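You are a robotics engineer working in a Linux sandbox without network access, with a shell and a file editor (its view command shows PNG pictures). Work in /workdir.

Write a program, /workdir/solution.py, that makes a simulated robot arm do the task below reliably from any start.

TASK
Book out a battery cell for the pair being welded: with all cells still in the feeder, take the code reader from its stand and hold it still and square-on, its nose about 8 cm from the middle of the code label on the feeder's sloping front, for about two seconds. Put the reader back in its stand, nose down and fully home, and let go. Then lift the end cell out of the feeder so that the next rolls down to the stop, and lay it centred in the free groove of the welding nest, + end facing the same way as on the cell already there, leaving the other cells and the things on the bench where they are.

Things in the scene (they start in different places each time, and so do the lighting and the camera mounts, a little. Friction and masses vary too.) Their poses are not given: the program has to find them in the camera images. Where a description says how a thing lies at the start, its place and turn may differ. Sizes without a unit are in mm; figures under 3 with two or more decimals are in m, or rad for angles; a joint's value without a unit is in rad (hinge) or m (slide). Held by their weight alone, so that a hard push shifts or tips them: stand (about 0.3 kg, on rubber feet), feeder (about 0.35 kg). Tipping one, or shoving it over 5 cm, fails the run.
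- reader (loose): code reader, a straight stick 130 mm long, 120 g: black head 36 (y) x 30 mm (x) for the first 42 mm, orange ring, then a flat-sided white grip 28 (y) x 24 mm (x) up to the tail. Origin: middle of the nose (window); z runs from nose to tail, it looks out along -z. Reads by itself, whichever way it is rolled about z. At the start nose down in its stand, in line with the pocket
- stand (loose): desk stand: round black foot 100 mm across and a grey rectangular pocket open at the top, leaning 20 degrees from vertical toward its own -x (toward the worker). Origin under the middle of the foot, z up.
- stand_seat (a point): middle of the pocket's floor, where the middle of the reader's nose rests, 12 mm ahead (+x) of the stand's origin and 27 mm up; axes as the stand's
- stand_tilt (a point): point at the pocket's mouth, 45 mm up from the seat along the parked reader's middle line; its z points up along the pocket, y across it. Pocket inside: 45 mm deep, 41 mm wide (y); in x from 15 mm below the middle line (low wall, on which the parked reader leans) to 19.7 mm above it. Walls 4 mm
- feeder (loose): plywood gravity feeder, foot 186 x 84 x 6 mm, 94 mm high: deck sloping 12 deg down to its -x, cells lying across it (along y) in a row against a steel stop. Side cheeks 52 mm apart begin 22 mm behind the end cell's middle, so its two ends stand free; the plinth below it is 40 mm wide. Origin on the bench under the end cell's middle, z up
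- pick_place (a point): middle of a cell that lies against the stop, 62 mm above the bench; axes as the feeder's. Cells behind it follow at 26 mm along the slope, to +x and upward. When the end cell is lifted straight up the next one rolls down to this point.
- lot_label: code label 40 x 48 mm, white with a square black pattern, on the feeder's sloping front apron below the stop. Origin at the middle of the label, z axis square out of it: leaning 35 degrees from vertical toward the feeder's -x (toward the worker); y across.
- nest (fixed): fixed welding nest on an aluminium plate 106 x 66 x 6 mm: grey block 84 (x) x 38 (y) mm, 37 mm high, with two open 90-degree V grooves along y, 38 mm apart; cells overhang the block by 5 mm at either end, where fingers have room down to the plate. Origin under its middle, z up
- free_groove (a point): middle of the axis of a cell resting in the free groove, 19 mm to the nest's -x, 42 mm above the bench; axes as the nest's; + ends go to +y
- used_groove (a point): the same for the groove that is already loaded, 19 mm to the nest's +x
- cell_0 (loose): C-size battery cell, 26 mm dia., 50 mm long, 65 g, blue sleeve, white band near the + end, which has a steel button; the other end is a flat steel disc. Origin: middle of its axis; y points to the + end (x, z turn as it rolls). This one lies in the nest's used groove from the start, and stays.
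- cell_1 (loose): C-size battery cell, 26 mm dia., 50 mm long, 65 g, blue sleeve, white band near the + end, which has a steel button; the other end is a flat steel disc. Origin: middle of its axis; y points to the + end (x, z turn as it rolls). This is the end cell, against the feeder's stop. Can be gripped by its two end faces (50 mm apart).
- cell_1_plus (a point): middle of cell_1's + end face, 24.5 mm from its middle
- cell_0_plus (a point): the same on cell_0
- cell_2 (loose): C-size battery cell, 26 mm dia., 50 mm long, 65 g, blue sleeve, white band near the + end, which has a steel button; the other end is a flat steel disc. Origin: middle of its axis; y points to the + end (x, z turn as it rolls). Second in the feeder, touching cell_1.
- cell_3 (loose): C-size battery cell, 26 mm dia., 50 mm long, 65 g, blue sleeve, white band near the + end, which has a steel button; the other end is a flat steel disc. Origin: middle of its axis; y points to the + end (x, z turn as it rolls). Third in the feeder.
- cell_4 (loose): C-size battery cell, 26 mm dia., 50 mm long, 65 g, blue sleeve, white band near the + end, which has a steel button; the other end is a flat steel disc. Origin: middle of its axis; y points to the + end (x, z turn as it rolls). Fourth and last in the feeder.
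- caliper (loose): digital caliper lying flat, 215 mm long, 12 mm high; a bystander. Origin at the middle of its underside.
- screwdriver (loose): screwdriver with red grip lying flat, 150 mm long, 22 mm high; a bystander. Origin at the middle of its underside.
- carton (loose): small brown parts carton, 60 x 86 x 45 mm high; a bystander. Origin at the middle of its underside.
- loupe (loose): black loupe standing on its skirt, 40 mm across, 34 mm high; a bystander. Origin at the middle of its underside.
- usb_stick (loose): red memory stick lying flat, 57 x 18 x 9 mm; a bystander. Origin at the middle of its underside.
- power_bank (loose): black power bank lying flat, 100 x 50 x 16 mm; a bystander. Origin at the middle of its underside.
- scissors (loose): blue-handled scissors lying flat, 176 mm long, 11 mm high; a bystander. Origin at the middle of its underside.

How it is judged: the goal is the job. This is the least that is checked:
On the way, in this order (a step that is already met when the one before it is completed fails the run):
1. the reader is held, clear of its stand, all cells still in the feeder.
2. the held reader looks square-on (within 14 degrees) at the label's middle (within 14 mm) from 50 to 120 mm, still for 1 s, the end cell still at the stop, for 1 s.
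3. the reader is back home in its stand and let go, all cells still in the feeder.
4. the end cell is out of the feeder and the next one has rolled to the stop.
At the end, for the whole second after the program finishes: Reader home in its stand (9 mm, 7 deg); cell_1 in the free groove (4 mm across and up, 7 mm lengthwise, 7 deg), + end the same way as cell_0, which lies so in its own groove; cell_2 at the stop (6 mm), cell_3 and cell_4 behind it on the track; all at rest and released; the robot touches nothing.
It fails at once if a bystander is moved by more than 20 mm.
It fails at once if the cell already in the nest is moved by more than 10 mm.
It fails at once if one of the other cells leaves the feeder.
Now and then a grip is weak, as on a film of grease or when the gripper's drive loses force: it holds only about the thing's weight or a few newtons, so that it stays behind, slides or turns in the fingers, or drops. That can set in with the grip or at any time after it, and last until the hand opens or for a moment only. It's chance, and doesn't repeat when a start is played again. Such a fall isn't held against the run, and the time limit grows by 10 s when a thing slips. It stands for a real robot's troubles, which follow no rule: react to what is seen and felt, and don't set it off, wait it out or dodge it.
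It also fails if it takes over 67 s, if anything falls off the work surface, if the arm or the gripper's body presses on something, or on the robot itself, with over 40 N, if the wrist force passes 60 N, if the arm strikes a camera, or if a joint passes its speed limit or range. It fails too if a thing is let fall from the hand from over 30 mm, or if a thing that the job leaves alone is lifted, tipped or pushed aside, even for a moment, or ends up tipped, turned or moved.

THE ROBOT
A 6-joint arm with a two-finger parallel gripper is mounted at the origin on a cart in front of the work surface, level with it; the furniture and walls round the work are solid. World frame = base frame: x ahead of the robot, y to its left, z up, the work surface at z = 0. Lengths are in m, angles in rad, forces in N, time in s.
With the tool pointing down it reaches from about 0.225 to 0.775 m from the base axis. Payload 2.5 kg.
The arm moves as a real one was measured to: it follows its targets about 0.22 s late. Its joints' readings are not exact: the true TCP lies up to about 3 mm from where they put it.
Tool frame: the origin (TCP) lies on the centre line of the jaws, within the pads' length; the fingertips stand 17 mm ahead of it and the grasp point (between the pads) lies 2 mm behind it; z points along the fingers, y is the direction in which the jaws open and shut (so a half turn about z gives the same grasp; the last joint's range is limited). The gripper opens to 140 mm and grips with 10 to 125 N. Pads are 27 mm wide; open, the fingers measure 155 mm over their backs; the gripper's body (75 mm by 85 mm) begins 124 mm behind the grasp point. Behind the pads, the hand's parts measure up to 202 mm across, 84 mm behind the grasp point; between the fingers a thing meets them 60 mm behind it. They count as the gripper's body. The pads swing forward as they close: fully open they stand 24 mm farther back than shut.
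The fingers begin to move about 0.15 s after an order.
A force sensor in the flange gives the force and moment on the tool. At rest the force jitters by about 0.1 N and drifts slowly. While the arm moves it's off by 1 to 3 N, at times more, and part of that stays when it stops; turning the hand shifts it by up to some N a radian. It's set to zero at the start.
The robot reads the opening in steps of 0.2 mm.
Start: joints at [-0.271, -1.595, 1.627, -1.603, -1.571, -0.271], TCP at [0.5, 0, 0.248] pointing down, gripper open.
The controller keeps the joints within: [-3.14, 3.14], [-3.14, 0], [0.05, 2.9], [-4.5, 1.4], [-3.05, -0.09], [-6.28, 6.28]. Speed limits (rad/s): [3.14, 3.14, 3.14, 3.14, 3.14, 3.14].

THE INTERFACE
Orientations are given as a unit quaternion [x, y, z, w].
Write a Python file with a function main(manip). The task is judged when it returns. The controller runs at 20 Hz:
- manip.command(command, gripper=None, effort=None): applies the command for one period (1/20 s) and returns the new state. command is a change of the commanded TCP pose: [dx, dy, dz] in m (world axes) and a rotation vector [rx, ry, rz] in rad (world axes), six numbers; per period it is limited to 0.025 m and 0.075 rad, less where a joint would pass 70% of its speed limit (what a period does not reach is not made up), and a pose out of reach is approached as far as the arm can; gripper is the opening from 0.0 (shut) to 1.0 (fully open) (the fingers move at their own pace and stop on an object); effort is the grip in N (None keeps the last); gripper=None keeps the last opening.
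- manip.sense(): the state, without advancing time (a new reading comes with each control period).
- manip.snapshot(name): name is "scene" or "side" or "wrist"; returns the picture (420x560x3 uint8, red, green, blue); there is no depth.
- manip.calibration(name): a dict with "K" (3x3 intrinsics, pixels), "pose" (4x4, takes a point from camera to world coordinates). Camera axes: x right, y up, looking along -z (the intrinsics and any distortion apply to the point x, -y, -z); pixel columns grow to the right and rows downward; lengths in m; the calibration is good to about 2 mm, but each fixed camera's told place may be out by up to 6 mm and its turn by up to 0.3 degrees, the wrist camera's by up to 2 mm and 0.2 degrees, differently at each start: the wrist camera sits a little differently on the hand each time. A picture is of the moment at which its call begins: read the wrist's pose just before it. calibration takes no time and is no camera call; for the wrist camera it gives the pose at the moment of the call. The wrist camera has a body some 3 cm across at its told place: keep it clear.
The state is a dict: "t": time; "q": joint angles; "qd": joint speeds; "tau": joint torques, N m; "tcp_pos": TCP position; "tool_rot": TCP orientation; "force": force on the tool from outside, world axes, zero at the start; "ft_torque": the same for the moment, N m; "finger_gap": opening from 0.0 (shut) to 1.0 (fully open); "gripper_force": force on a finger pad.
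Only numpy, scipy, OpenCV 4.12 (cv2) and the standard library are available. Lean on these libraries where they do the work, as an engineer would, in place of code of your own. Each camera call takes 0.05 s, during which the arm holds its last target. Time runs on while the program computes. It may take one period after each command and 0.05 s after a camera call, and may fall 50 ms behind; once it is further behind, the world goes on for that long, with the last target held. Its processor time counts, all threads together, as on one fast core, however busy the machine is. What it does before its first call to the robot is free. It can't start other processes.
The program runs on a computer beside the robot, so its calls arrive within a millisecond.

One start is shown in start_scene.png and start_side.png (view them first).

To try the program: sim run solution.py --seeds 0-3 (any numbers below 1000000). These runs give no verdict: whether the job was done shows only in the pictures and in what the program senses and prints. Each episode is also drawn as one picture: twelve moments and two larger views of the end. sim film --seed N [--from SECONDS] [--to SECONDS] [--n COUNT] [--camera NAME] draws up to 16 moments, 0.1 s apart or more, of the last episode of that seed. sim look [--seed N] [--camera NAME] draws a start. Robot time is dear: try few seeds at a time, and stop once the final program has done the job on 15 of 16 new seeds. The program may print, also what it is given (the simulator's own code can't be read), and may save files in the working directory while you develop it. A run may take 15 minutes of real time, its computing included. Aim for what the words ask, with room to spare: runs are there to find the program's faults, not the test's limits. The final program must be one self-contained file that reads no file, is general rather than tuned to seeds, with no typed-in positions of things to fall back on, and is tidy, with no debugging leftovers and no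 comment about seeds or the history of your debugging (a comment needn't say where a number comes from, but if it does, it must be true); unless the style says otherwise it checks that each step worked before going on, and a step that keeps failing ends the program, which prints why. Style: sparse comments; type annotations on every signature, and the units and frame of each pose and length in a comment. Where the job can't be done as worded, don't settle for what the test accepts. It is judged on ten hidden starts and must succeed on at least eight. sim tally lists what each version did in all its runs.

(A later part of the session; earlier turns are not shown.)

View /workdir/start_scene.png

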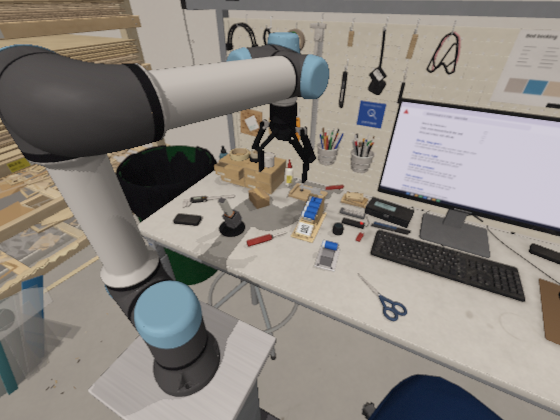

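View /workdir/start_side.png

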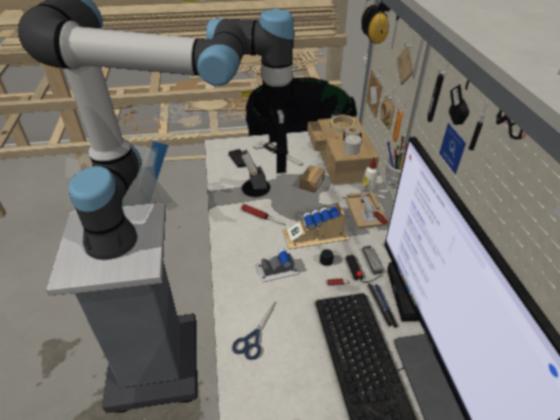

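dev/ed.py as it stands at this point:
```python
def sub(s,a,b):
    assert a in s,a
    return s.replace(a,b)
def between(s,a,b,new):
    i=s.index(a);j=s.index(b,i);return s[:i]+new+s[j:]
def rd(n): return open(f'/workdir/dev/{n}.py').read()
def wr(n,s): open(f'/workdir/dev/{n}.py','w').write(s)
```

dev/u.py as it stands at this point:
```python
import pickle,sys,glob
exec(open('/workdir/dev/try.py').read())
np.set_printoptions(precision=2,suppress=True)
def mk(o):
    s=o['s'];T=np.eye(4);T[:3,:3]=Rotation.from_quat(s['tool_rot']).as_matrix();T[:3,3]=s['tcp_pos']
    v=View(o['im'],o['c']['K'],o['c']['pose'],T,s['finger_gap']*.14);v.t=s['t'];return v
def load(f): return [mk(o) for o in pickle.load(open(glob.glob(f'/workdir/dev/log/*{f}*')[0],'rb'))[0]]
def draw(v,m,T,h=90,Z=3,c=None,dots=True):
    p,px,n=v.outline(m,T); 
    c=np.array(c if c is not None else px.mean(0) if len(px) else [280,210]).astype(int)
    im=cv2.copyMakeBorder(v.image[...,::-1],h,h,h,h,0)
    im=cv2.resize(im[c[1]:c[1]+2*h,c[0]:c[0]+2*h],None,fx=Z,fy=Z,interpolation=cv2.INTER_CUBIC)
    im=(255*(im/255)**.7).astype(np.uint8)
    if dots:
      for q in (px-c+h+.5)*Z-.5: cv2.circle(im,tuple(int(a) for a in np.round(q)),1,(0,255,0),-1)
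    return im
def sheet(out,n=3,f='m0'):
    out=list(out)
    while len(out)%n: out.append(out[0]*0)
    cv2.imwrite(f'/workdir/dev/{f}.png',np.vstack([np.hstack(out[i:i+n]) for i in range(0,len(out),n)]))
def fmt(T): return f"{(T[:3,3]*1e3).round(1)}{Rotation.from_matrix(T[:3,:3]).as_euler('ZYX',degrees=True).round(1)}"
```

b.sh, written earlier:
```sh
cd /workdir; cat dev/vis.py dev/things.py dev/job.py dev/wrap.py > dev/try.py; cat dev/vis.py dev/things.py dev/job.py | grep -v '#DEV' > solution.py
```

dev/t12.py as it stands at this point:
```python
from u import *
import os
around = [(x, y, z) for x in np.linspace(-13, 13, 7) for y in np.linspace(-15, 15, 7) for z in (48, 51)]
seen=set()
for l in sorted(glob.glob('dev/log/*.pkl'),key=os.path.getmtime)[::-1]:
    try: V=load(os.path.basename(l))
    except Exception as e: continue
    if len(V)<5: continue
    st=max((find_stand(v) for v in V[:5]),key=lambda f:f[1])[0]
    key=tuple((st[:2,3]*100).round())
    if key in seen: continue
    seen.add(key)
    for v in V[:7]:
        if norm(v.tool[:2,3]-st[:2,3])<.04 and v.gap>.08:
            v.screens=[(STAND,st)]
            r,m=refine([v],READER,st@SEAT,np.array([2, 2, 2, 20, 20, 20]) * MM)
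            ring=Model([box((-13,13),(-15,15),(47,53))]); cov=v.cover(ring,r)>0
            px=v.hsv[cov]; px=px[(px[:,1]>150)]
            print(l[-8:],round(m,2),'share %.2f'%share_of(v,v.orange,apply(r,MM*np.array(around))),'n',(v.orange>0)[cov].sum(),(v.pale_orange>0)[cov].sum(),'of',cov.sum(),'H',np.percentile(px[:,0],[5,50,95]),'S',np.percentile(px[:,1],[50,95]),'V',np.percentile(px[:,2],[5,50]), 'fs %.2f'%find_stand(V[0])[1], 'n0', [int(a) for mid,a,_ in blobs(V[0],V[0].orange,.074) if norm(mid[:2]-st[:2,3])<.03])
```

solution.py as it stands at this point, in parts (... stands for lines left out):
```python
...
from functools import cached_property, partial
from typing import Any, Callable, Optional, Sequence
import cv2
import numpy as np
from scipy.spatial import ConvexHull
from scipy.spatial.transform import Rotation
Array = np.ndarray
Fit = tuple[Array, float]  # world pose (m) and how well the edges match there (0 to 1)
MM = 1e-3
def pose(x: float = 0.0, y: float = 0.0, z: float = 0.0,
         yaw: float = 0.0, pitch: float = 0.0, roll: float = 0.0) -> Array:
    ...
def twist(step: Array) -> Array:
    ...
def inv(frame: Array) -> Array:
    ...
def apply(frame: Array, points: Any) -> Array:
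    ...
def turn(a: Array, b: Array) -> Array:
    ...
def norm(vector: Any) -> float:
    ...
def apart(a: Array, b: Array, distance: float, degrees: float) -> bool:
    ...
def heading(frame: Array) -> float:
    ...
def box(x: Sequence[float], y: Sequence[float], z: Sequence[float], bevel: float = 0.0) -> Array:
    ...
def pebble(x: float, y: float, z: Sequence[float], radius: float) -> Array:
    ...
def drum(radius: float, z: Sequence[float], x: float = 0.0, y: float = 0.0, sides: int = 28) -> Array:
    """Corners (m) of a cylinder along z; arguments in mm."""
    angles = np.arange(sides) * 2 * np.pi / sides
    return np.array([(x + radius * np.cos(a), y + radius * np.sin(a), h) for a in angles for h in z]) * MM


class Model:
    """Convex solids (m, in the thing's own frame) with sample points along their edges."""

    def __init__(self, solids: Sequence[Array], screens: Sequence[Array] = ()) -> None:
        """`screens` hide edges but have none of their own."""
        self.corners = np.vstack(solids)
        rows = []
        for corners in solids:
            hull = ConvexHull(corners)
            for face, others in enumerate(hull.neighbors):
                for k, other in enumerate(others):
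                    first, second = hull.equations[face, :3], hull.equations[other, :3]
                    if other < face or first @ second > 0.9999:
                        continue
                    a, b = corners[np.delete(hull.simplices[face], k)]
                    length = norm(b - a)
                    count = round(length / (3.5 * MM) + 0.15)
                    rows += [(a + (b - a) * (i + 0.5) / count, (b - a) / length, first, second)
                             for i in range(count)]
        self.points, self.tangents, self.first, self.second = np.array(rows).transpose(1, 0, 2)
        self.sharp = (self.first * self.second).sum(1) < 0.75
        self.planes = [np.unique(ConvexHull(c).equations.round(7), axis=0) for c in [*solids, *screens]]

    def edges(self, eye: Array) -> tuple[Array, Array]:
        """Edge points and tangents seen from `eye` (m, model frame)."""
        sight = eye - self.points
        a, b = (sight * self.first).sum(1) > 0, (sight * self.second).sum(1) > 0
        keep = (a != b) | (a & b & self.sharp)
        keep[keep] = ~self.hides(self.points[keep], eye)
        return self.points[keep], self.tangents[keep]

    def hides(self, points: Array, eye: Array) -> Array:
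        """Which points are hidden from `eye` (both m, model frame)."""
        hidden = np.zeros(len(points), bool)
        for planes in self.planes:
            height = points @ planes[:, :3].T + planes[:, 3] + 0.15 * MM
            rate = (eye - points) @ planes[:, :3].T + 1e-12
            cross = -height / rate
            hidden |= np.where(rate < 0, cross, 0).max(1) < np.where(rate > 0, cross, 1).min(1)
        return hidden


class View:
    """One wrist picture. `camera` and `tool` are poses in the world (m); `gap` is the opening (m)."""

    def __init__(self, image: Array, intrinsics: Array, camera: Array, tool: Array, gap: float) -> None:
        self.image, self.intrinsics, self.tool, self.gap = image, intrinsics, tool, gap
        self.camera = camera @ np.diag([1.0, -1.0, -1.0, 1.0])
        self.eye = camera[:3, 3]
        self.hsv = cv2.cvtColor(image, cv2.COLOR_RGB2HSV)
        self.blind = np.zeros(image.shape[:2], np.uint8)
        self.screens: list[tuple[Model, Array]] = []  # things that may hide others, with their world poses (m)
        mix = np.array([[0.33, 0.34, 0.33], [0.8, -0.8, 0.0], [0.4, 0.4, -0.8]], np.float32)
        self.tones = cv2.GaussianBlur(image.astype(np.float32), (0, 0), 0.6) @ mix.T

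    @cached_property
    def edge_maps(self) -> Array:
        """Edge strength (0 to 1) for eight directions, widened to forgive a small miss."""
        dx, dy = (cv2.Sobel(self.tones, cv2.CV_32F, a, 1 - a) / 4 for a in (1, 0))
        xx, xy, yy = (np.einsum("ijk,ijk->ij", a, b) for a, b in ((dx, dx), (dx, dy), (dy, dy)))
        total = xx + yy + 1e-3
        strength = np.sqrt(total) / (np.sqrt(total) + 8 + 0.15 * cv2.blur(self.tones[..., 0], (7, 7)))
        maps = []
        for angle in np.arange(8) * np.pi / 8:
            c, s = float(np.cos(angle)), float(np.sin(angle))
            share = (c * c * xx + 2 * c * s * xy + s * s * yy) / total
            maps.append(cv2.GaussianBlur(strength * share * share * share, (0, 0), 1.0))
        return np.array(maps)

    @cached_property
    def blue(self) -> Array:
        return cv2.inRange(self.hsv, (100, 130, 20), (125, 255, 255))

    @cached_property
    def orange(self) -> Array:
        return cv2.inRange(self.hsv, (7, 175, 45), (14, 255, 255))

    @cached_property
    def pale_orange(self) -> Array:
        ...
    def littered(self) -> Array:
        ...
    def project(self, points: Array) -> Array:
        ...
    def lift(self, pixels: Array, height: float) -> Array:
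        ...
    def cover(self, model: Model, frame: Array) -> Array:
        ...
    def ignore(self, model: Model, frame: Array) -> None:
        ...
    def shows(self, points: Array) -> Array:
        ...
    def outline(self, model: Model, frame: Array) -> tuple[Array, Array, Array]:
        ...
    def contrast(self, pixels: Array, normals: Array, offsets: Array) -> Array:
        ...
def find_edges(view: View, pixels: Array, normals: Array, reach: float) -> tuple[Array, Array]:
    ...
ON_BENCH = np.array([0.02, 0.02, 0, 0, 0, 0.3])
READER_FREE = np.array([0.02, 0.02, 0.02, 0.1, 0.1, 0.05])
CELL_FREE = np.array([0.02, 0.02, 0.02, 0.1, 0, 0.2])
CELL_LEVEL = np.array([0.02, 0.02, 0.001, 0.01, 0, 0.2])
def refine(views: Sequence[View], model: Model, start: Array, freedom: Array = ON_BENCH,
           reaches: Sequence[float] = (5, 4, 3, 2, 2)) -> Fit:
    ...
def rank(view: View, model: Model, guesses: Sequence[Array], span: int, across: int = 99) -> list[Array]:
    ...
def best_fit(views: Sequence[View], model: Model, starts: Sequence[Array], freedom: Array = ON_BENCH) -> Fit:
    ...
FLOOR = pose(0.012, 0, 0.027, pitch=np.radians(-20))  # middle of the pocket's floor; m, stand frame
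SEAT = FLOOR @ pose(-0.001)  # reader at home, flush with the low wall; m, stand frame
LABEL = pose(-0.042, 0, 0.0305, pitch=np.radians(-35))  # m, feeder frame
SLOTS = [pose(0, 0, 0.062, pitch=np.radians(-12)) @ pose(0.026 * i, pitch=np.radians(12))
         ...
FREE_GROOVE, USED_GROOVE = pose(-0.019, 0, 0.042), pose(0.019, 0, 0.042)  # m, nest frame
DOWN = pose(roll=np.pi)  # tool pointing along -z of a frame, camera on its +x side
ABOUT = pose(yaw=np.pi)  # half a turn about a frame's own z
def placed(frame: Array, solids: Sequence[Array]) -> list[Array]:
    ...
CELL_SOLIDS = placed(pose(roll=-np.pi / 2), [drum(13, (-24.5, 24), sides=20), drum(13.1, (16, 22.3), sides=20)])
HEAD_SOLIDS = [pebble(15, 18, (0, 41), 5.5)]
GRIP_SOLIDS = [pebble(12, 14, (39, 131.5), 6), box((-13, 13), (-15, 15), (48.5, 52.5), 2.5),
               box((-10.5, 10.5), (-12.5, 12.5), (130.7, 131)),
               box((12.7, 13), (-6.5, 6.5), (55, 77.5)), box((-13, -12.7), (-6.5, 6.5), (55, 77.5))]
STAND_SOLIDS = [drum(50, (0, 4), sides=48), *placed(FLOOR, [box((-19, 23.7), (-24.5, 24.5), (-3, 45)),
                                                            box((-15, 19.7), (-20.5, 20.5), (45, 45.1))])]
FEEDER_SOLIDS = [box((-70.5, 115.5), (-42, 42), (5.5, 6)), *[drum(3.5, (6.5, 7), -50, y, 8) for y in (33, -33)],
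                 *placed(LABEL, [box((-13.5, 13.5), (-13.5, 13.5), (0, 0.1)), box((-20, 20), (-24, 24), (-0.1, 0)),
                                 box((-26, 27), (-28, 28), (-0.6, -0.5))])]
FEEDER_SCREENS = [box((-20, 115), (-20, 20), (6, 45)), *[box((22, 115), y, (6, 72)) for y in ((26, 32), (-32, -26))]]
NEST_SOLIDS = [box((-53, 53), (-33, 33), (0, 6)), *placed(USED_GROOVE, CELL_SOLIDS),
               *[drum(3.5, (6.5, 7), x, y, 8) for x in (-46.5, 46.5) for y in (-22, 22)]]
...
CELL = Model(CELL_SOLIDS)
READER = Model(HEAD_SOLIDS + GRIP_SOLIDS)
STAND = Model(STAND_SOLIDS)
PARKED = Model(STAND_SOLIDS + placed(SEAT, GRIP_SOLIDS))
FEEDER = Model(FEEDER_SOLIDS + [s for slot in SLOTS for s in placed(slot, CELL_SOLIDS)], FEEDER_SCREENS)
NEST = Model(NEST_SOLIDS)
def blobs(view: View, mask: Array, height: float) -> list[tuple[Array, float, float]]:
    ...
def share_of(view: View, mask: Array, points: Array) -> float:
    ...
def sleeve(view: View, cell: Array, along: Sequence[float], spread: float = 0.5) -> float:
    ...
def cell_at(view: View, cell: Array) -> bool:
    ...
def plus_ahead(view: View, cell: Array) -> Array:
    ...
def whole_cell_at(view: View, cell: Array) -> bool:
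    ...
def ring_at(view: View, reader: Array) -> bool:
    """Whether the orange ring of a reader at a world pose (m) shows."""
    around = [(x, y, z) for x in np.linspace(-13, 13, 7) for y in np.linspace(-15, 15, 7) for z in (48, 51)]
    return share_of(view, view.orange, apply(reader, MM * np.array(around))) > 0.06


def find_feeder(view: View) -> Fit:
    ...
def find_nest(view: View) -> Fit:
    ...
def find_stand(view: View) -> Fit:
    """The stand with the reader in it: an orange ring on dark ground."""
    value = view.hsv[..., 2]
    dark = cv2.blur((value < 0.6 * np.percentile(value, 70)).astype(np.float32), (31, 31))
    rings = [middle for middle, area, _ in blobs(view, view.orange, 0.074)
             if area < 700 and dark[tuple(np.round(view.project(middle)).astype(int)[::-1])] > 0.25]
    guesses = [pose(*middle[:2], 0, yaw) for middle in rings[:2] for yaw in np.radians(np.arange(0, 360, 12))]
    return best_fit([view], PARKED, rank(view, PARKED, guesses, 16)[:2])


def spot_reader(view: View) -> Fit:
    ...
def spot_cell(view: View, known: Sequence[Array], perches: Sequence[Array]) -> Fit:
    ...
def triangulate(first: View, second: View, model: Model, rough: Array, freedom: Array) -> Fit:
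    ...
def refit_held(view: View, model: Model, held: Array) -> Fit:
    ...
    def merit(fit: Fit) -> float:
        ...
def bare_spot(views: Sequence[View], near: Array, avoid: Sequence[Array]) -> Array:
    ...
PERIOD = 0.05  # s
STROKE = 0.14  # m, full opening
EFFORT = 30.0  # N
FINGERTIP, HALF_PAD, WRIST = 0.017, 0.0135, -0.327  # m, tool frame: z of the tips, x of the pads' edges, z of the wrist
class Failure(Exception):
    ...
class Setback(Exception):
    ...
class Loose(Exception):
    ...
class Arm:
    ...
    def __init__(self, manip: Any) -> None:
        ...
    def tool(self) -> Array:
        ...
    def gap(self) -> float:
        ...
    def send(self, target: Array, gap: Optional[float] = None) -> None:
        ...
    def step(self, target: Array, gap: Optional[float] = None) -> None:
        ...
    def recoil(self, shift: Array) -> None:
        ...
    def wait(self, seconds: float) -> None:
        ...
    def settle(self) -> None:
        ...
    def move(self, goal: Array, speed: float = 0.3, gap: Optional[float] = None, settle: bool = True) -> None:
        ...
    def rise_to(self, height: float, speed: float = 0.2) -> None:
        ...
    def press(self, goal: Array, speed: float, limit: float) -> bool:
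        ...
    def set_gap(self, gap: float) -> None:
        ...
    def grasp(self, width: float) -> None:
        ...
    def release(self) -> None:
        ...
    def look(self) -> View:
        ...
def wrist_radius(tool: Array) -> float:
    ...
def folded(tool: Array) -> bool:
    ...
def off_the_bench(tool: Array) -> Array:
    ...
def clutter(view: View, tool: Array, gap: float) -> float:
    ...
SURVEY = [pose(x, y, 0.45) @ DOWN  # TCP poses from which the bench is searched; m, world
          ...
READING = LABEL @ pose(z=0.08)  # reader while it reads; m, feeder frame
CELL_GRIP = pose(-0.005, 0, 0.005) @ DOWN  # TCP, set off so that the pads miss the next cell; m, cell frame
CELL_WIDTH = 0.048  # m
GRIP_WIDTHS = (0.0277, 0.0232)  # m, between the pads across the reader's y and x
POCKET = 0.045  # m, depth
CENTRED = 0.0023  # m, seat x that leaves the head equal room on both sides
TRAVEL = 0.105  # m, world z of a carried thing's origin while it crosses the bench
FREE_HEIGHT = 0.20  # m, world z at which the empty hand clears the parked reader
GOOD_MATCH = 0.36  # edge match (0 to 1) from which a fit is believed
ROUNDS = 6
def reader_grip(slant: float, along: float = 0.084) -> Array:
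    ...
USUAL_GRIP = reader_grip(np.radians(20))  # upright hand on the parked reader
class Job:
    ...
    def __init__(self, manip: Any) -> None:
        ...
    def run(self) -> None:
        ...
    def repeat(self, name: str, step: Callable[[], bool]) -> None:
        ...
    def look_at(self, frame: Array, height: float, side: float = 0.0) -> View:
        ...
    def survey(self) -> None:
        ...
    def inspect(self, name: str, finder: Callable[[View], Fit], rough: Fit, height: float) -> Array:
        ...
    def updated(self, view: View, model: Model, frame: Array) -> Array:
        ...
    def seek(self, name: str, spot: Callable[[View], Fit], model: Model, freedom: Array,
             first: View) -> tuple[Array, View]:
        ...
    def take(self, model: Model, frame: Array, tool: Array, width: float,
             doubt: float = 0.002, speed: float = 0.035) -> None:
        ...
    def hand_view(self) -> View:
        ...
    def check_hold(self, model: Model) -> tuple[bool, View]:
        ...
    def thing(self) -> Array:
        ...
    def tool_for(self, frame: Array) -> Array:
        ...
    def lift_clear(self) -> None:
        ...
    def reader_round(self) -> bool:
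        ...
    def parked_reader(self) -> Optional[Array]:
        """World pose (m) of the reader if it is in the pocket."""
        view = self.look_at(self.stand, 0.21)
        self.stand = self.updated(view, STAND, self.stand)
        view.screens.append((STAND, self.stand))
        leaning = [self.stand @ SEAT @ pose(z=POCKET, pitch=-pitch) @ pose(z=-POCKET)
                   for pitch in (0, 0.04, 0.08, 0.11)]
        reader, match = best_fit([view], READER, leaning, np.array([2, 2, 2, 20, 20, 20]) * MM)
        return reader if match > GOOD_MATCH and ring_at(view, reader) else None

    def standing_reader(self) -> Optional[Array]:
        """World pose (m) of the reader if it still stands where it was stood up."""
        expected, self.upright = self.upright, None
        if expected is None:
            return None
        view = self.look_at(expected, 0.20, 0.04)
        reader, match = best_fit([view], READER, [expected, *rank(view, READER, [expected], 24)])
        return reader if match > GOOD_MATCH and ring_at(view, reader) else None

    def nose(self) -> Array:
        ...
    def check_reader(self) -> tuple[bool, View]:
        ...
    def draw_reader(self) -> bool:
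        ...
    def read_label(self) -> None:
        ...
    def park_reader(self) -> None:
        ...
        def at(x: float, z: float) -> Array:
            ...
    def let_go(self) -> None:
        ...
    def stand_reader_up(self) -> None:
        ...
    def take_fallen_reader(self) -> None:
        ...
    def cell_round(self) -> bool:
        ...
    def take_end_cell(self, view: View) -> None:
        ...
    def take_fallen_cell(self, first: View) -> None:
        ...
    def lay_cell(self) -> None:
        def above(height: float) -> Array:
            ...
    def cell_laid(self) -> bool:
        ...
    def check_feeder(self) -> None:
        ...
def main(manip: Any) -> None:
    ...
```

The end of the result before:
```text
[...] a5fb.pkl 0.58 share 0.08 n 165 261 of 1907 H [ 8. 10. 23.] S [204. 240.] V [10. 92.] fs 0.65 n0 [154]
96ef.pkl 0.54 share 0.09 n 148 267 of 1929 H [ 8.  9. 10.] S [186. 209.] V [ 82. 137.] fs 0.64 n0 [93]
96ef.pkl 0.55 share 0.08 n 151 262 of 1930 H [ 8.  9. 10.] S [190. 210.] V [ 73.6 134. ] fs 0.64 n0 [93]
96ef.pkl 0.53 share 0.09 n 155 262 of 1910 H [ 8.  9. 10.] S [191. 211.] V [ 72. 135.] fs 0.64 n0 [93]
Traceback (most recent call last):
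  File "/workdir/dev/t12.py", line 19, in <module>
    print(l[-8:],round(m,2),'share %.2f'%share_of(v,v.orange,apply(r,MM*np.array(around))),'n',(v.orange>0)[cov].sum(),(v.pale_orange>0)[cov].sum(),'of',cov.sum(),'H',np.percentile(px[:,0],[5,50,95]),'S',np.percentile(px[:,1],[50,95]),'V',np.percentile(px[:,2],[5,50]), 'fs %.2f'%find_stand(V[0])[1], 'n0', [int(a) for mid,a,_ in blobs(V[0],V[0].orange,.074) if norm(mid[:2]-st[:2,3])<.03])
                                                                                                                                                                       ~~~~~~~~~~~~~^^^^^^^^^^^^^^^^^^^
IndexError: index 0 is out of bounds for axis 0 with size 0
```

```bash
cd /workdir/dev; python3 - <<'E'
from ed import *
s=rd('things')
s=sub(s,"    return share_of(view, view.orange, apply(reader, MM * np.array(around))) > 0.06",
"    return share_of(view, cv2.dilate(view.pale_orange, np.ones((5, 5))), apply(reader, MM * np.array(around))) > 0.1")
s=sub(s,"blobs(view, view.orange, 0.074)","blobs(view, view.pale_orange, 0.074)")
wr('things',s)
s=rd('job')
s=between(s,"        view = self.look_at(self.stand, 0.21)\n        self.stand = self.updated(view, STAND","    def standing_reader",'''        for side in (0.0, 0.05):
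            view = self.look_at(self.stand, 0.21, side)
            self.stand = self.updated(view, STAND, self.stand)
            view.screens.append((STAND, self.stand))
            leaning = [self.stand @ SEAT @ pose(z=POCKET, pitch=-pitch) @ pose(z=-POCKET)
                       for pitch in (0, 0.04, 0.08, 0.11)]
            reader, match = best_fit([view], READER, leaning, np.array([2, 2, 2, 20, 20, 20]) * MM)
            show('parked',(inv(self.stand@SEAT)@reader,match))#DEV
            signs = match > GOOD_MATCH, ring_at(view, reader)
            if all(signs):
                return reader
            if not any(signs):
                break
        return None

''')
wr('job',s)
E
sh b.sh; cd ..; cat > dev/t12.py <<'E'
from u import *
import os
around = [(x, y, z) for x in np.linspace(-13, 13, 7) for y in np.linspace(-15, 15, 7) for z in (48, 51)]
seen=set()
A=(-0.013, -0.007, 0, 0.007, 0.013);band = np.array([0.0175, 0.019, 0.0205])
for l in sorted(glob.glob('dev/log/*.pkl'),key=os.path.getmtime)[::-1]:
    try: V=load(os.path.basename(l))
    except Exception as e: continue
    if len(V)<20 or V[0].tool[2,3]<.4: continue
    s0=find_stand(V[0])
    key=tuple((s0[0][:2,3]*50).round())
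    if key in seen: continue
    seen.add(key)
    def close(fd):
        f=max((fd(v) for v in V[:2]),key=lambda f:f[1])[0]
        v=min([v for v in V[:7] if v.tool[2,3]<.3 and v.gap>.08],key=lambda v:norm(v.tool[:2,3]-f[:2,3]))
        return v,*fd(v)
    vs,st,ms=close(find_stand);vf,fe,mf=close(find_feeder);vn,ne,mn=close(find_nest)
    vs.screens=[(STAND,st)]
    ring=share_of(vs, cv2.dilate(vs.pale_orange, np.ones((5, 5))), apply(st@SEAT, MM * np.array(around)))
    dark=[]
    for v in (V[0],vs):
        value=v.hsv[...,2];d=cv2.blur((value < 0.6 * np.percentile(value, 70)).astype(np.float32), (31, 31))
        c=[(int(a),round(float(d[tuple(np.round(v.project(mid)).astype(int)[::-1])]),2),norm(mid[:2]-st[:2,3])<.035) for mid,a,_ in blobs(v,v.pale_orange,.074)]
        c=[x for x in c if x[0]<700 and x[1]>.25 or x[2]]
        dark.append([x[:2] if x[2] else 'X' for x in c][:3])
    late=[v for v in V if v.t>20 and v.gap>.08 and norm(v.tool[:2,3]-fe[:2,3])<.04][:1]
    sl=min([sleeve(v,fe@s,A) for v in [vf]+late for s in SLOTS])
    bd=[(round(sleeve(v,fe@SLOTS[0],band),1),round(sleeve(v,fe@SLOTS[0],-band),1)) for v in late]
    ar=[int(a) for v in (V[0],vn) for mid,a,_ in blobs(v,v.blue,.048) if norm(mid[:2]-(ne@USED_GROOVE)[:2,3])<.02][:2]
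    af=[int(blobs(v,v.blue,.078)[0][1]) for v in (V[0],vf)]
    S=vn.hsv[vn.cover(CELL,ne@USED_GROOVE)>0];S=S[(S[:,0]>95)&(S[:,0]<130)&(S[:,1]>90)]
    print(l[-8:-4],f'm0 {s0[1]:.2f} {find_feeder(V[0])[1]:.2f} {find_nest(V[0])[1]:.2f} m {ms:.2f} {mf:.2f} {mn:.2f} ring {ring:.2f}',dark,f'sl {sl:.2f} {sleeve(vn,ne@USED_GROOVE,A):.2f}',bd,ar,af,np.median(S,0))
E
python3 dev/t12.py
```

```text
fafd m0 0.62 0.51 0.43 m 0.60 0.50 0.44 ring 0.37 [[(227, 0.98)], [(152, 0.95), 'X', 'X']] sl 1.00 1.00 [(0.0, 1.0)] [870, 963] [3587, 4199] [111. 168. 102.]
50f9 m0 0.63 0.55 0.45 m 0.59 0.52 0.43 ring 0.30 [[(239, 0.93)], [(138, 0.86)]] sl 1.00 1.00 [(0.0, 1.0)] [909, 951] [4443, 4184] [111. 169. 140.]
d0df m0 0.65 0.58 0.52 m 0.65 0.55 0.51 ring 0.38 [[(273, 0.78), 'X'], [(182, 0.64)]] sl 1.00 1.00 [(0.0, 1.0)] [949, 1012] [4533, 4274] [109. 208. 126.]
73af m0 0.64 0.55 0.46 m 0.66 0.56 0.48 ring 0.39 [[(263, 0.86)], [(161, 0.83)]] sl 1.00 1.00 [(0.0, 1.0)] [948, 999] [3904, 4249] [110. 214. 128.]
ecfd m0 0.65 0.46 0.44 m 0.58 0.52 0.39 ring 0.35 [[(228, 0.6)], [(149, 0.97)]] sl 1.00 1.00 [(0.0, 1.0)] [967, 1009] [4590, 4224] [111. 193. 116.]
5b8e m0 0.65 0.58 0.44 m 0.64 0.52 0.50 ring 0.39 [[(276, 0.88), 'X', 'X'], [(165, 0.62), 'X', 'X']] sl 1.00 1.00 [(0.0, 1.0)] [866, 1007] [3985, 4270] [109. 206. 165.]
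0ceb m0 0.66 0.54 0.49 m 0.60 0.53 0.43 ring 0.39 [[(262, 0.92)], [(156, 1.0)]] sl 1.00 1.00 [(0.0, 1.0)] [844, 1024] [4424, 4242] [109. 207.  67.]
c1fe m0 0.59 0.52 0.46 m 0.60 0.55 0.44 ring 0.38 [[(144, 0.9), (17, 0.95)], [(147, 1.0)]] sl 1.00 1.00 [(0.0, 1.0)] [896, 1003] [4303, 4203] [110. 211.  89.]
a5fb m0 0.65 0.56 0.47 m 0.62 0.56 0.41 ring 0.37 [[(257, 0.84)], [(157, 0.98)]] sl 1.00 1.00 [(0.0, 1.0)] [1074, 1021] [4555, 4240] [110. 213. 126.]
96ef m0 0.64 0.55 0.41 m 0.51 0.53 0.41 ring 0.36 [[(238, 0.72)], [(145, 0.78)]] sl 1.00 1.00 [(0.0, 1.0)] [896, 959] [4566, 4207] [112. 178. 121.]
c98e m0 0.59 0.50 0.00 m 0.59 0.53 0.00 ring 0.36 [[(179, 0.89)], [(150, 0.73)]] sl 1.00 0.00 [(0.0, 1.0)] [] [4292, 4294] [nan nan nan]
edb9 m0 0.67 0.53 0.44 m 0.64 0.54 0.46 ring 0.40 [[(268, 0.92), 'X'], [(175, 0.88)]] sl 1.00 1.00 [(0.0, 1.0)] [852, 969] [4264, 4234] [109.  209.  109.5]
a034 m0 0.65 0.57 0.45 m 0.66 0.55 0.41 ring 0.41 [[(244, 0.79)], [(183, 0.61)]] sl 1.00 1.00 [(0.0, 1.0)] [871, 1041] [4557, 4285] [110. 217. 126.]
3d7f m0 0.59 0.55 0.48 m 0.59 0.55 0.43 ring 0.34 [[(213, 0.82)], [(158, 0.74)]] sl 1.00 1.00 [] [803, 906] [4121, 4149] [112. 163. 111.]
numpy/_core/fromnumeric.py:3860: RuntimeWarning: Mean of empty slice.
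  return _methods._mean(a, axis=axis, dtype=dtype,
numpy/_core/_methods.py:136: RuntimeWarning: invalid value encountered in divide
  ret = um.true_divide(
```

```bash
cd /workdir; sim look --seed 2000 --camera wrist; python3 - <<'E'
exec(open('dev/u.py').read())
V=load('c98e')
for v in V[:7]: print(round(v.t,1),v.tool[:3,3],find_nest(v)[1],fmt(find_nest(v)[0]))
E
```

```text
picture: /workdir/pics/look_29.png
1.2 [ 0.46 -0.    0.45] 0.0 [0. 0. 0.][0. 0. 0.]
2.6 [ 0.54 -0.    0.45] 0.0 [0. 0. 0.][0. 0. 0.]
3.8 [0.42 0.15 0.45] 0.0 [0. 0. 0.][0. 0. 0.]
5.4 [ 0.42 -0.15  0.45] 0.4519188980025099 [ 404.7 -328.3    0. ][-8.1  0.   0. ]
7.2 [ 0.38 -0.34  0.2 ] 0.4245869221935669 [ 405.1 -328.5   -0. ][-8.  0.  0.]
8.7 [ 0.48 -0.09  0.21] 0.0 [0. 0. 0.][0. 0. 0.]
10.2 [0.38 0.13 0.21] 0.0 [0. 0. 0.][0. 0. 0.]
```

```bash
cd /workdir; mkdir -p dev/looks; for s in $(seq 2001 2048); do p=$(sim look --seed $s --camera wrist | grep -o '/workdir.*png'); mv $p dev/looks/$s.png; done; python3 - <<'E'
import cv2,glob,numpy as np
R=[]
for f in sorted(glob.glob('/workdir/dev/looks/*.png')):
    im=cv2.imread(f);h=cv2.cvtColor(im,cv2.COLOR_BGR2HSV)
    m=cv2.erode(cv2.inRange(h,(95,90,20),(130,255,255)),np.ones((5,5)))>0
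    b=h[m]
    bench=h[(h[...,2]>np.percentile(h[...,2],60))]
    R.append((np.percentile(b[:,1],10) if len(b) else -1,f,im.shape,len(b),np.percentile(b,[10,50,90],axis=0).T.round().tolist() if len(b) else 0,np.median(bench,0)))
R.sort(key=lambda r:r[0])
for r in R[:10]+R[-3:]: print(*r[1:])
print(sorted(r[-1][1] for r in R),sorted(r[-1][2] for r in R))
ims=[cv2.resize(cv2.imread(r[1]),(420,315)) for r in R[:8]+R[-4:]]
cv2.imwrite('/workdir/dev/m0.png',np.vstack([np.hstack(ims[i:i+4]) for i in (0,4,8)]))
E
```

View /workdir/dev/m0.png

```text
/workdir/dev/looks/2032.png (420, 560, 3) 7112 [[110.0, 110.0, 112.0], [157.0, 199.0, 215.0], [70.0, 125.0, 148.0]] [ 22.  20. 182.]
/workdir/dev/looks/2026.png (420, 560, 3) 5413 [[110.0, 111.0, 112.0], [161.0, 183.0, 194.0], [72.0, 108.0, 124.0]] [ 19.  54. 167.]
/workdir/dev/looks/2035.png (420, 560, 3) 4764 [[111.0, 112.0, 113.0], [163.0, 181.0, 193.0], [68.0, 100.0, 124.0]] [ 20.  32. 160.]
/workdir/dev/looks/2023.png (420, 560, 3) 6560 [[110.0, 111.0, 112.0], [166.0, 181.0, 191.0], [80.0, 116.0, 131.0]] [ 19.  49. 181.]
/workdir/dev/looks/2024.png (420, 560, 3) 5765 [[110.0, 111.0, 112.0], [167.0, 186.0, 194.0], [90.0, 158.0, 184.0]] [ 18.  34. 201.]
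/workdir/dev/looks/2025.png (420, 560, 3) 3695 [[111.0, 112.0, 113.0], [168.0, 189.0, 203.0], [90.0, 140.0, 165.0]] [ 18.  40. 191.]
/workdir/dev/looks/2003.png (420, 560, 3) 5472 [[110.0, 111.0, 112.0], [169.0, 180.0, 190.0], [77.0, 117.0, 145.0]] [ 21.  51. 176.]
/workdir/dev/looks/2016.png (420, 560, 3) 5213 [[110.0, 111.0, 112.0], [170.0, 189.0, 203.0], [82.0, 138.0, 162.0]] [ 19.  41. 191.]
/workdir/dev/looks/2015.png (420, 560, 3) 2826 [[111.0, 112.0, 113.0], [171.0, 197.0, 208.0], [57.0, 107.0, 127.0]] [ 17.  35. 149.]
/workdir/dev/looks/2011.png (420, 560, 3) 5596 [[111.0, 111.0, 113.0], [172.0, 195.0, 209.0], [68.0, 127.0, 161.0]] [ 60.   3. 170.]
/workdir/dev/looks/2030.png (420, 560, 3) 6889 [[110.0, 111.0, 111.0], [213.0, 221.0, 231.0], [70.0, 110.0, 126.0]] [ 22.  27. 160.]
/workdir/dev/looks/2047.png (420, 560, 3) 4742 [[110.0, 110.0, 111.0], [213.0, 220.0, 228.0], [91.0, 150.0, 172.0]] [ 21.  19. 182.]
/workdir/dev/looks/2040.png (420, 560, 3) 5338 [[110.0, 111.0, 112.0], [215.0, 222.0, 231.0], [73.0, 116.0, 131.0]] [ 17.  33. 147.]
[np.float64(3.0), np.float64(6.0), np.float64(7.0), np.float64(9.0), np.float64(13.0), np.float64(16.0), np.float64(19.0), np.float64(20.0), np.float64(21.0), np.float64(22.0), np.float64(22.0), np.float64(23.0), np.float64(26.0), np.float64(26.0), np.float64(27.0), np.float64(28.0), np.float64(28.0), np.float64(29.0), np.float64(29.0), np.float64(32.0), np.float64(32.0), np.float64(32.0), np.float64(33.0), np.float64(34.0), np.float64(34.0), np.float64(35.0), np.float64(36.0), np.float64(36.0), np.float64(37.0), np.float64(37.0), np.float64(38.0), np.float64(40.0), np.float64(40.0), np.float64(41.0), np.float64(42.0), np.float64(43.0), np.float64(43.0), np.float64(44.0), np.float64(47.0), np.float64(47.0), np.float64(48.0), np.float64(49.0), np.float64(49.0), np.float64(50.0), np.float64(51.0), np.float64(53.0), np.float64(54.0), np.float64(58.0)] [np.float64(147.0), np.float64(149.0), np.float64(151.0), np.float64(153.0),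 np.float64(154.0), np.float64(157.0), np.float64(159.0), np.float64(160.0), np.float64(160.0), np.float64(161.0), np.float64(164.0), np.float64(164.0), np.float64(165.0), np.float64(165.0), np.float64(166.0), np.float64(167.0), np.float64(167.0), np.float64(169.0), np.float64(170.0), np.float64(172.0), np.float64(172.0), np.float64(172.0), np.float64(174.0), np.float64(176.0), np.float64(176.0), np.float64(176.0), np.float64(176.0), np.float64(177.0), np.float64(179.0), np.float64(180.0), np.float64(181.0), np.float64(181.0), np.float64(182.0), np.float64(182.0), np.float64(182.0), np.float64(183.0), np.float64(184.0), np.float64(186.0), np.float64(187.0), np.float64(187.0), np.float64(188.0), np.float64(191.0), np.float64(191.0), np.float64(191.0), np.float64(201.0), np.float64(203.0), np.float64(204.0), np.float64(210.0)]
```

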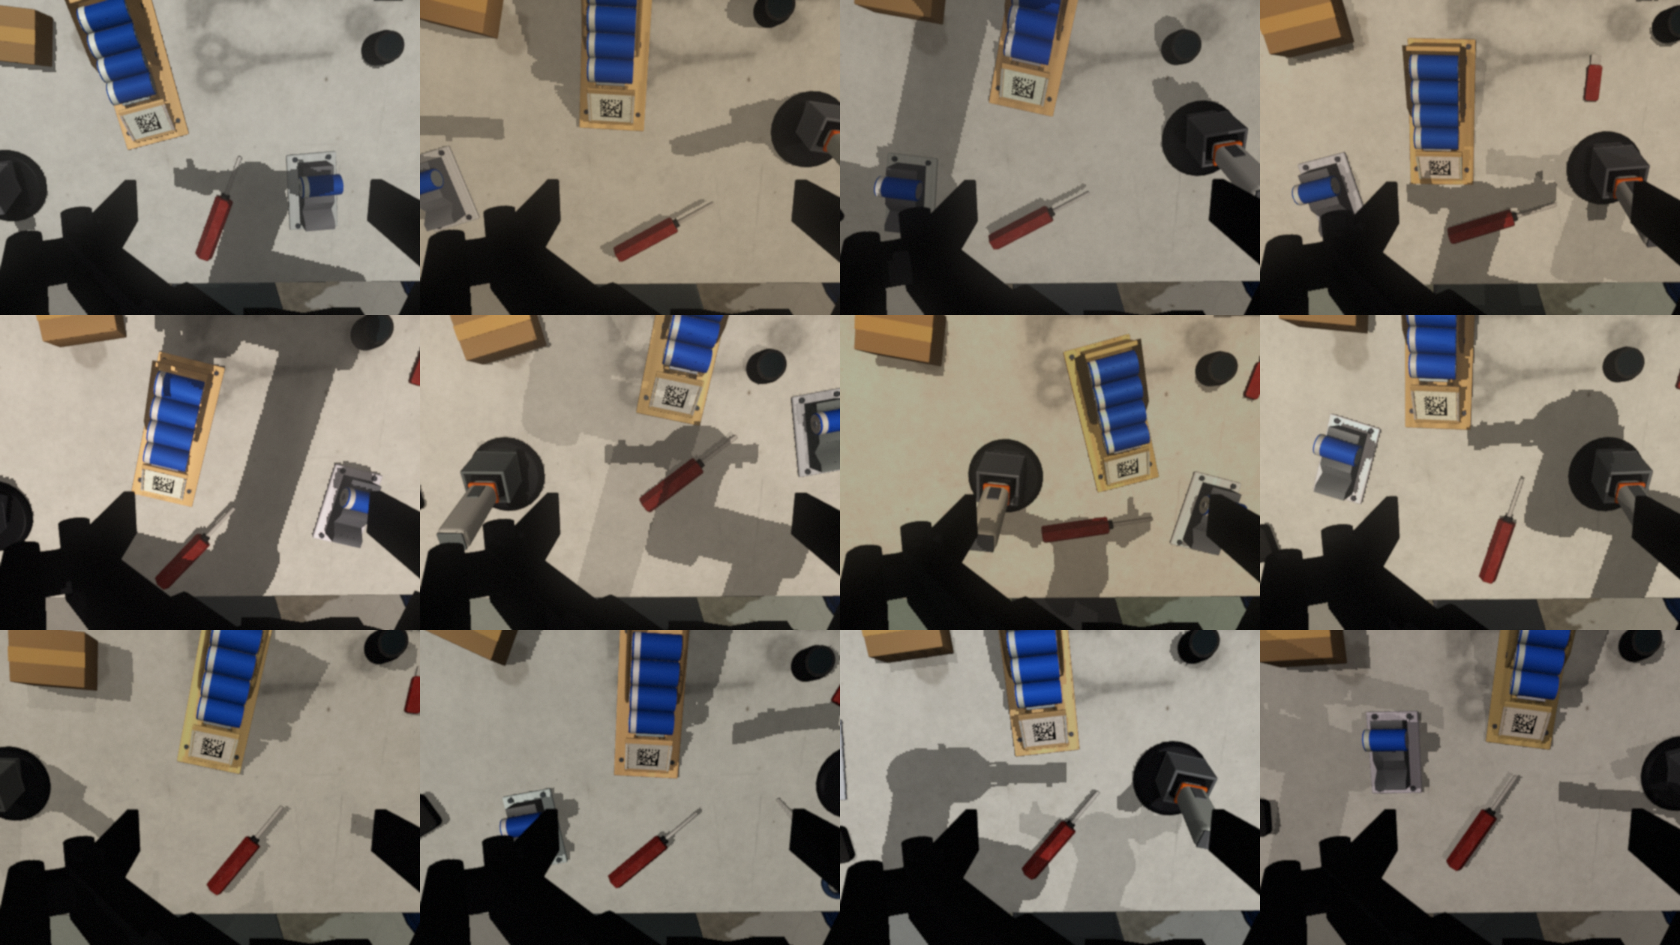

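```bash
cd /workdir; python3 - <<'E'
import cv2,glob,numpy as np
for f in sorted(glob.glob('/workdir/dev/looks/*.png')):
    im=cv2.imread(f);h=cv2.cvtColor(im,cv2.COLOR_BGR2HSV)
    v=h[...,2];d=cv2.blur((v<.6*np.percentile(v,70)).astype(np.float32),(31,31))
    m=(cv2.inRange(h,(5,130,50),(18,255,255))>0)&(d>.55); m[:120]=0
    n,l,s,c=cv2.connectedComponentsWithStats(m.astype(np.uint8))
    if n<2: continue
    k=1+s[1:,4].argmax()
    if s[k,4]<40 or s[k,4]>500: continue
    b=h[l==k];print(f[-8:],c[k].round(),len(b),np.percentile(b,[10,50,90],axis=0).T.round().tolist(),'pale',((b[:,0]>=7)&(b[:,0]<=13)).mean().round(2),'orange',((b[:,0]>=7)&(b[:,0]<=14)&(b[:,1]>=175)).sum())
E
```

```text
2001.png [ 51. 237.] 250 [[9.0, 10.0, 10.0], [150.0, 194.0, 223.0], [66.0, 102.0, 142.0]] pale 1.0 orange 170
2003.png [307. 282.] 414 [[5.0, 5.0, 6.0], [142.0, 154.0, 165.0], [56.0, 59.0, 69.0]] pale 0.09 orange 0
2004.png [475. 224.] 254 [[9.0, 10.0, 11.0], [145.0, 194.0, 222.0], [65.0, 125.0, 158.0]] pale 1.0 orange 172
2005.png [204. 244.] 190 [[8.0, 9.0, 10.0], [146.0, 196.0, 224.0], [62.0, 128.0, 161.0]] pale 1.0 orange 129
2006.png [ 56. 245.] 280 [[9.0, 9.0, 10.0], [143.0, 202.0, 229.0], [60.0, 102.0, 146.0]] pale 1.0 orange 200
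2007.png [ 52. 284.] 263 [[9.0, 10.0, 11.0], [146.0, 201.0, 228.0], [71.0, 120.0, 157.0]] pale 1.0 orange 196
2008.png [455. 183.] 278 [[9.0, 10.0, 11.0], [148.0, 197.0, 227.0], [59.0, 88.0, 132.0]] pale 1.0 orange 204
2009.png [495. 245.] 221 [[8.0, 10.0, 11.0], [155.0, 200.0, 235.0], [60.0, 72.0, 93.0]] pale 1.0 orange 163
2010.png [ 19. 190.] 137 [[8.0, 9.0, 10.0], [134.0, 154.0, 174.0], [92.0, 118.0, 141.0]] pale 1.0 orange 14
2011.png [ 97. 219.] 246 [[9.0, 10.0, 12.0], [141.0, 180.0, 204.0], [61.0, 116.0, 149.0]] pale 0.99 orange 136
2013.png [320. 227.] 441 [[14.0, 15.0, 15.0], [131.0, 135.0, 139.0], [86.0, 90.0, 106.0]] pale 0.02 orange 0
2014.png [ 97. 197.] 270 [[9.0, 9.0, 10.0], [139.0, 183.0, 212.0], [69.0, 105.0, 146.0]] pale 1.0 orange 168
2015.png [ 26. 175.] 267 [[9.0, 10.0, 11.0], [153.0, 200.0, 228.0], [71.0, 104.0, 139.0]] pale 1.0 orange 205
2016.png [490. 230.] 266 [[9.0, 10.0, 10.0], [146.0, 187.0, 212.0], [74.0, 118.0, 158.0]] pale 1.0 orange 183
2017.png [546. 209.] 189 [[9.0, 10.0, 12.0], [156.0, 208.0, 229.0], [64.0, 105.0, 151.0]] pale 1.0 orange 145
2018.png [207. 197.] 92 [[15.0, 15.0, 16.0], [135.0, 146.0, 151.0], [97.0, 106.0, 109.0]] pale 0.0 orange 0
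2019.png [471. 236.] 247 [[9.0, 10.0, 11.0], [150.0, 192.0, 223.0], [78.0, 122.0, 157.0]] pale 1.0 orange 167
2023.png [487. 243.] 293 [[8.0, 9.0, 10.0], [145.0, 191.0, 216.0], [65.0, 115.0, 152.0]] pale 1.0 orange 200
2025.png [ 88. 230.] 291 [[9.0, 10.0, 11.0], [142.0, 185.0, 207.0], [82.0, 128.0, 170.0]] pale 1.0 orange 185
2026.png [547. 184.] 183 [[8.0, 9.0, 10.0], [141.0, 184.0, 207.0], [81.0, 97.0, 149.0]] pale 1.0 orange 112
2027.png [486. 233.] 259 [[9.0, 11.0, 13.0], [142.0, 179.0, 208.0], [86.0, 130.0, 160.0]] pale 0.93 orange 141
2028.png [ 29. 239.] 279 [[8.0, 9.0, 10.0], [142.0, 180.0, 204.0], [70.0, 106.0, 145.0]] pale 1.0 orange 168
2031.png [ 48. 232.] 288 [[9.0, 10.0, 11.0], [146.0, 198.0, 225.0], [79.0, 115.0, 156.0]] pale 1.0 orange 208
2033.png [304. 126.] 147 [[16.0, 17.0, 18.0], [134.0, 138.0, 143.0], [59.0, 105.0, 115.0]] pale 0.0 orange 0
2035.png [511. 198.] 272 [[9.0, 10.0, 10.0], [149.0, 192.0, 220.0], [74.0, 104.0, 135.0]] pale 1.0 orange 186
2038.png [557. 256.] 57 [[9.0, 10.0, 10.0], [157.0, 202.0, 223.0], [113.0, 147.0, 168.0]] pale 1.0 orange 42
2039.png [  5. 258.] 125 [[9.0, 9.0, 10.0], [148.0, 208.0, 233.0], [62.0, 78.0, 101.0]] pale 1.0 orange 93
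2042.png [535. 202.] 296 [[10.0, 11.0, 12.0], [155.0, 206.0, 230.0], [62.0, 102.0, 149.0]] pale 1.0 orange 229
2043.png [122. 245.] 214 [[9.0, 9.0, 10.0], [142.0, 179.0, 199.0], [75.0, 91.0, 136.0]] pale 1.0 orange 119
2044.png [ 90. 174.] 280 [[9.0, 10.0, 10.0], [158.0, 201.0, 227.0], [61.0, 113.0, 150.0]] pale 1.0 orange 222
2046.png [301. 129.] 196 [[15.0, 16.0, 17.0], [132.0, 138.0, 143.0], [78.0, 84.0, 87.0]] pale 0.0 orange 0
2047.png [465. 212.] 265 [[9.0, 10.0, 11.0], [151.0, 198.0, 227.0], [63.0, 116.0, 159.0]] pale 1.0 orange 189
```

```bash
cd /workdir/dev; python3 - <<'E'
from ed import *
s=rd('vis')
s=between(s,"    @cached_property\n    def orange","    @cached_property\n    def littered",'''    @cached_property
    def orange(self) -> Array:
        return cv2.inRange(self.hsv, (7, 120, 45), (13, 255, 255))

''')
s=sub(s,"(100, 130, 20)","(100, 115, 20)")
wr('vis',s)
s=rd('things').replace('pale_orange','orange')
s=between(s,"    rings = [middle for middle, area, _ in blobs(view, view.orange, 0.074)","    return best_fit([view], PARKED",'''    rings = [(min(area, 150) * shade, middle) for middle, area, _ in blobs(view, view.orange, 0.074) if area < 700
             for shade in [dark[tuple(np.round(view.project(middle)).astype(int)[::-1])]] if shade > 0.25]
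    rings.sort(key=lambda ring: -ring[0])
    guesses = [pose(*middle[:2], 0, yaw) for _, middle in rings[:2] for yaw in np.radians(np.arange(0, 360, 12))]
''')
wr('things',s)
E
sh b.sh; cd ..; awk 'length>120{print FILENAME": "FNR": "length}' solution.py; sed -i 's/pale_orange/orange/g' dev/t12.py; python3 dev/t12.py 2>/dev/null | cut -c1-170
python3 - <<'E'
exec(open('dev/u.py').read())
# ring tracking: does the mask still notice the natural 4 degree turn, and stay quiet otherwise?
for l in ('50f9','fafd','5b8e'):
    V=[v for v in load(l) if abs(v.gap-.0277)<.002]
    h=pose(.0288,.002,.079,0,np.radians(20),np.pi)
    ring=V[0].orange&V[0].cover(READER,V[0].tool@h)
    print(l,np.count_nonzero(ring),[(round(v.t,1),round(np.count_nonzero(ring&cv2.dilate(v.orange,np.ones((3,3),np.uint8)))/np.count_nonzero(ring),2)) for v in V[:24]])
E
```

```text
fafd m0 0.62 0.51 0.43 m 0.60 0.50 0.44 ring 0.37 [[(227, 0.98)], [(152, 0.95), 'X', 'X']] sl 1.00 1.00 [(0.0, 1.0)] [930, 991] [3766, 4241] [111. 168. 102.]
50f9 m0 0.63 0.55 0.45 m 0.59 0.52 0.43 ring 0.30 [[(239, 0.93)], [(138, 0.86)]] sl 1.00 1.00 [(0.0, 1.0)] [970, 981] [4546, 4244] [111. 169. 140.]
d0df m0 0.65 0.58 0.52 m 0.65 0.55 0.51 ring 0.38 [[(273, 0.78), 'X'], [(182, 0.64)]] sl 1.00 1.00 [(0.0, 1.0)] [968, 1027] [4576, 4297] [109. 208. 126.]
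73af m0 0.64 0.55 0.46 m 0.66 0.56 0.48 ring 0.39 [[(263, 0.86)], [(161, 0.83)]] sl 1.00 1.00 [(0.0, 1.0)] [977, 1013] [3938, 4308] [110. 214. 128.]
ecfd m0 0.65 0.46 0.44 m 0.58 0.52 0.39 ring 0.35 [[(228, 0.6)], [(149, 0.97)]] sl 1.00 1.00 [(0.0, 1.0)] [989, 1028] [4648, 4251] [111. 193. 116.]
5b8e m0 0.65 0.58 0.44 m 0.64 0.53 0.50 ring 0.39 [[(276, 0.88), 'X', 'X'], [(165, 0.62), 'X', 'X']] sl 1.00 1.00 [(0.0, 1.0)] [887, 1018] [4042, 4286] [109. 206. 165.]
0ceb m0 0.66 0.54 0.49 m 0.60 0.53 0.43 ring 0.39 [[(262, 0.92)], [(156, 1.0)]] sl 1.00 1.00 [(0.0, 1.0)] [875, 1047] [4480, 4279] [109. 207.  67.]
c1fe m0 0.59 0.52 0.46 m 0.60 0.55 0.44 ring 0.38 [[(144, 0.9), (17, 0.95)], [(147, 1.0)]] sl 1.00 1.00 [(0.0, 1.0)] [923, 1022] [4352, 4257] [110. 211.  89.]
a5fb m0 0.65 0.56 0.46 m 0.62 0.56 0.41 ring 0.37 [[(257, 0.84)], [(157, 0.98)]] sl 1.00 1.00 [(0.0, 1.0)] [1100, 1045] [4620, 4268] [110. 213. 126.]
96ef m0 0.64 0.55 0.41 m 0.51 0.53 0.41 ring 0.36 [[(238, 0.72)], [(145, 0.78)]] sl 1.00 1.00 [(0.0, 1.0)] [942, 986] [4635, 4275] [112. 178. 121.]
c98e m0 0.59 0.50 0.28 m 0.59 0.53 0.43 ring 0.36 [[(179, 0.89)], [(150, 0.73)]] sl 1.00 1.00 [(0.0, 1.0)] [511, 1010] [4364, 4328] [111. 187. 155.]
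edb9 m0 0.67 0.53 0.45 m 0.64 0.54 0.46 ring 0.40 [[(268, 0.92), 'X'], [(175, 0.88)]] sl 1.00 1.00 [(0.0, 1.0)] [882, 997] [4320, 4258] [109.  209.  109.5]
a034 m0 0.65 0.57 0.45 m 0.66 0.55 0.41 ring 0.41 [[(244, 0.79)], [(183, 0.61)]] sl 1.00 1.00 [(0.0, 1.0)] [901, 1060] [4613, 4329] [110. 217. 126.]
3d7f m0 0.59 0.55 0.48 m 0.59 0.55 0.43 ring 0.34 [[(213, 0.82)], [(158, 0.74)]] sl 1.00 1.00 [] [838, 964] [4357, 4226] [112. 163. 111.]
50f9 543 [(9.8, np.float64(1.0)), (10.6, np.float64(1.0)), (11.5, np.float64(1.0)), (13.5, np.float64(1.0)), (13.6, np.float64(1.0)), (13.8, np.float64(1.0)), (13.9, np.float64(1.0)), (14.1, np.float64(1.0)), (14.2, np.float64(1.0)), (14.4, np.float64(1.0)), (14.5, np.float64(1.0)), (14.7, np.float64(1.0)), (14.8, np.float64(1.0)), (15.0, np.float64(1.0)), (15.1, np.float64(1.0)), (15.3, np.float64(1.0)), (15.4, np.float64(1.0)), (15.6, np.float64(0.29)), (16.4, np.float64(0.29)), (16.5, np.float64(0.29)), (16.7, np.float64(0.29)), (16.8, np.float64(0.29)), (17.0, np.float64(0.29)), (17.1, np.float64(0.29))]
fafd 487 [(9.6, np.float64(1.0)), (10.3, np.float64(1.0)), (11.3, np.float64(1.0)), (13.4, np.float64(1.0)), (13.6, np.float64(1.0)), (13.7, np.float64(1.0)), (13.9, np.float64(1.0)), (14.0, np.float64(1.0)), (14.2, np.float64(1.0)), (14.3, np.float64(1.0)), (14.5, np.float64(1.0)), (14.6, np.float64(1.0)), (14.8, np.float64(1.0)), (14.9, np.float64(1.0)), (15.1, np.float64(1.0)), (15.2, np.float64(1.0)), (15.4, np.float64(1.0)), (15.5, np.float64(1.0)), (17.9, np.float64(1.0)), (18.9, np.float64(1.0)), (22.9, np.float64(1.0))]
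5b8e 589 [(10.4, np.float64(1.0)), (11.2, np.float64(1.0)), (12.1, np.float64(1.0)), (14.1, np.float64(1.0)), (14.3, np.float64(1.0)), (14.5, np.float64(1.0)), (14.6, np.float64(1.0)), (14.8, np.float64(1.0)), (14.9, np.float64(1.0)), (15.1, np.float64(1.0)), (15.2, np.float64(1.0)), (15.4, np.float64(1.0)), (15.5, np.float64(1.0)), (15.7, np.float64(1.0)), (15.8, np.float64(1.0)), (16.0, np.float64(1.0)), (16.1, np.float64(1.0)), (18.4, np.float64(0.0)), (20.7, np.float64(0.0)), (46.0, np.float64(1.0)), (46.7, np.float64(1.0)), (47.7, np.float64(0.99)), (49.0, np.float64(1.0)), (52.9, np.float64(1.0))]
```

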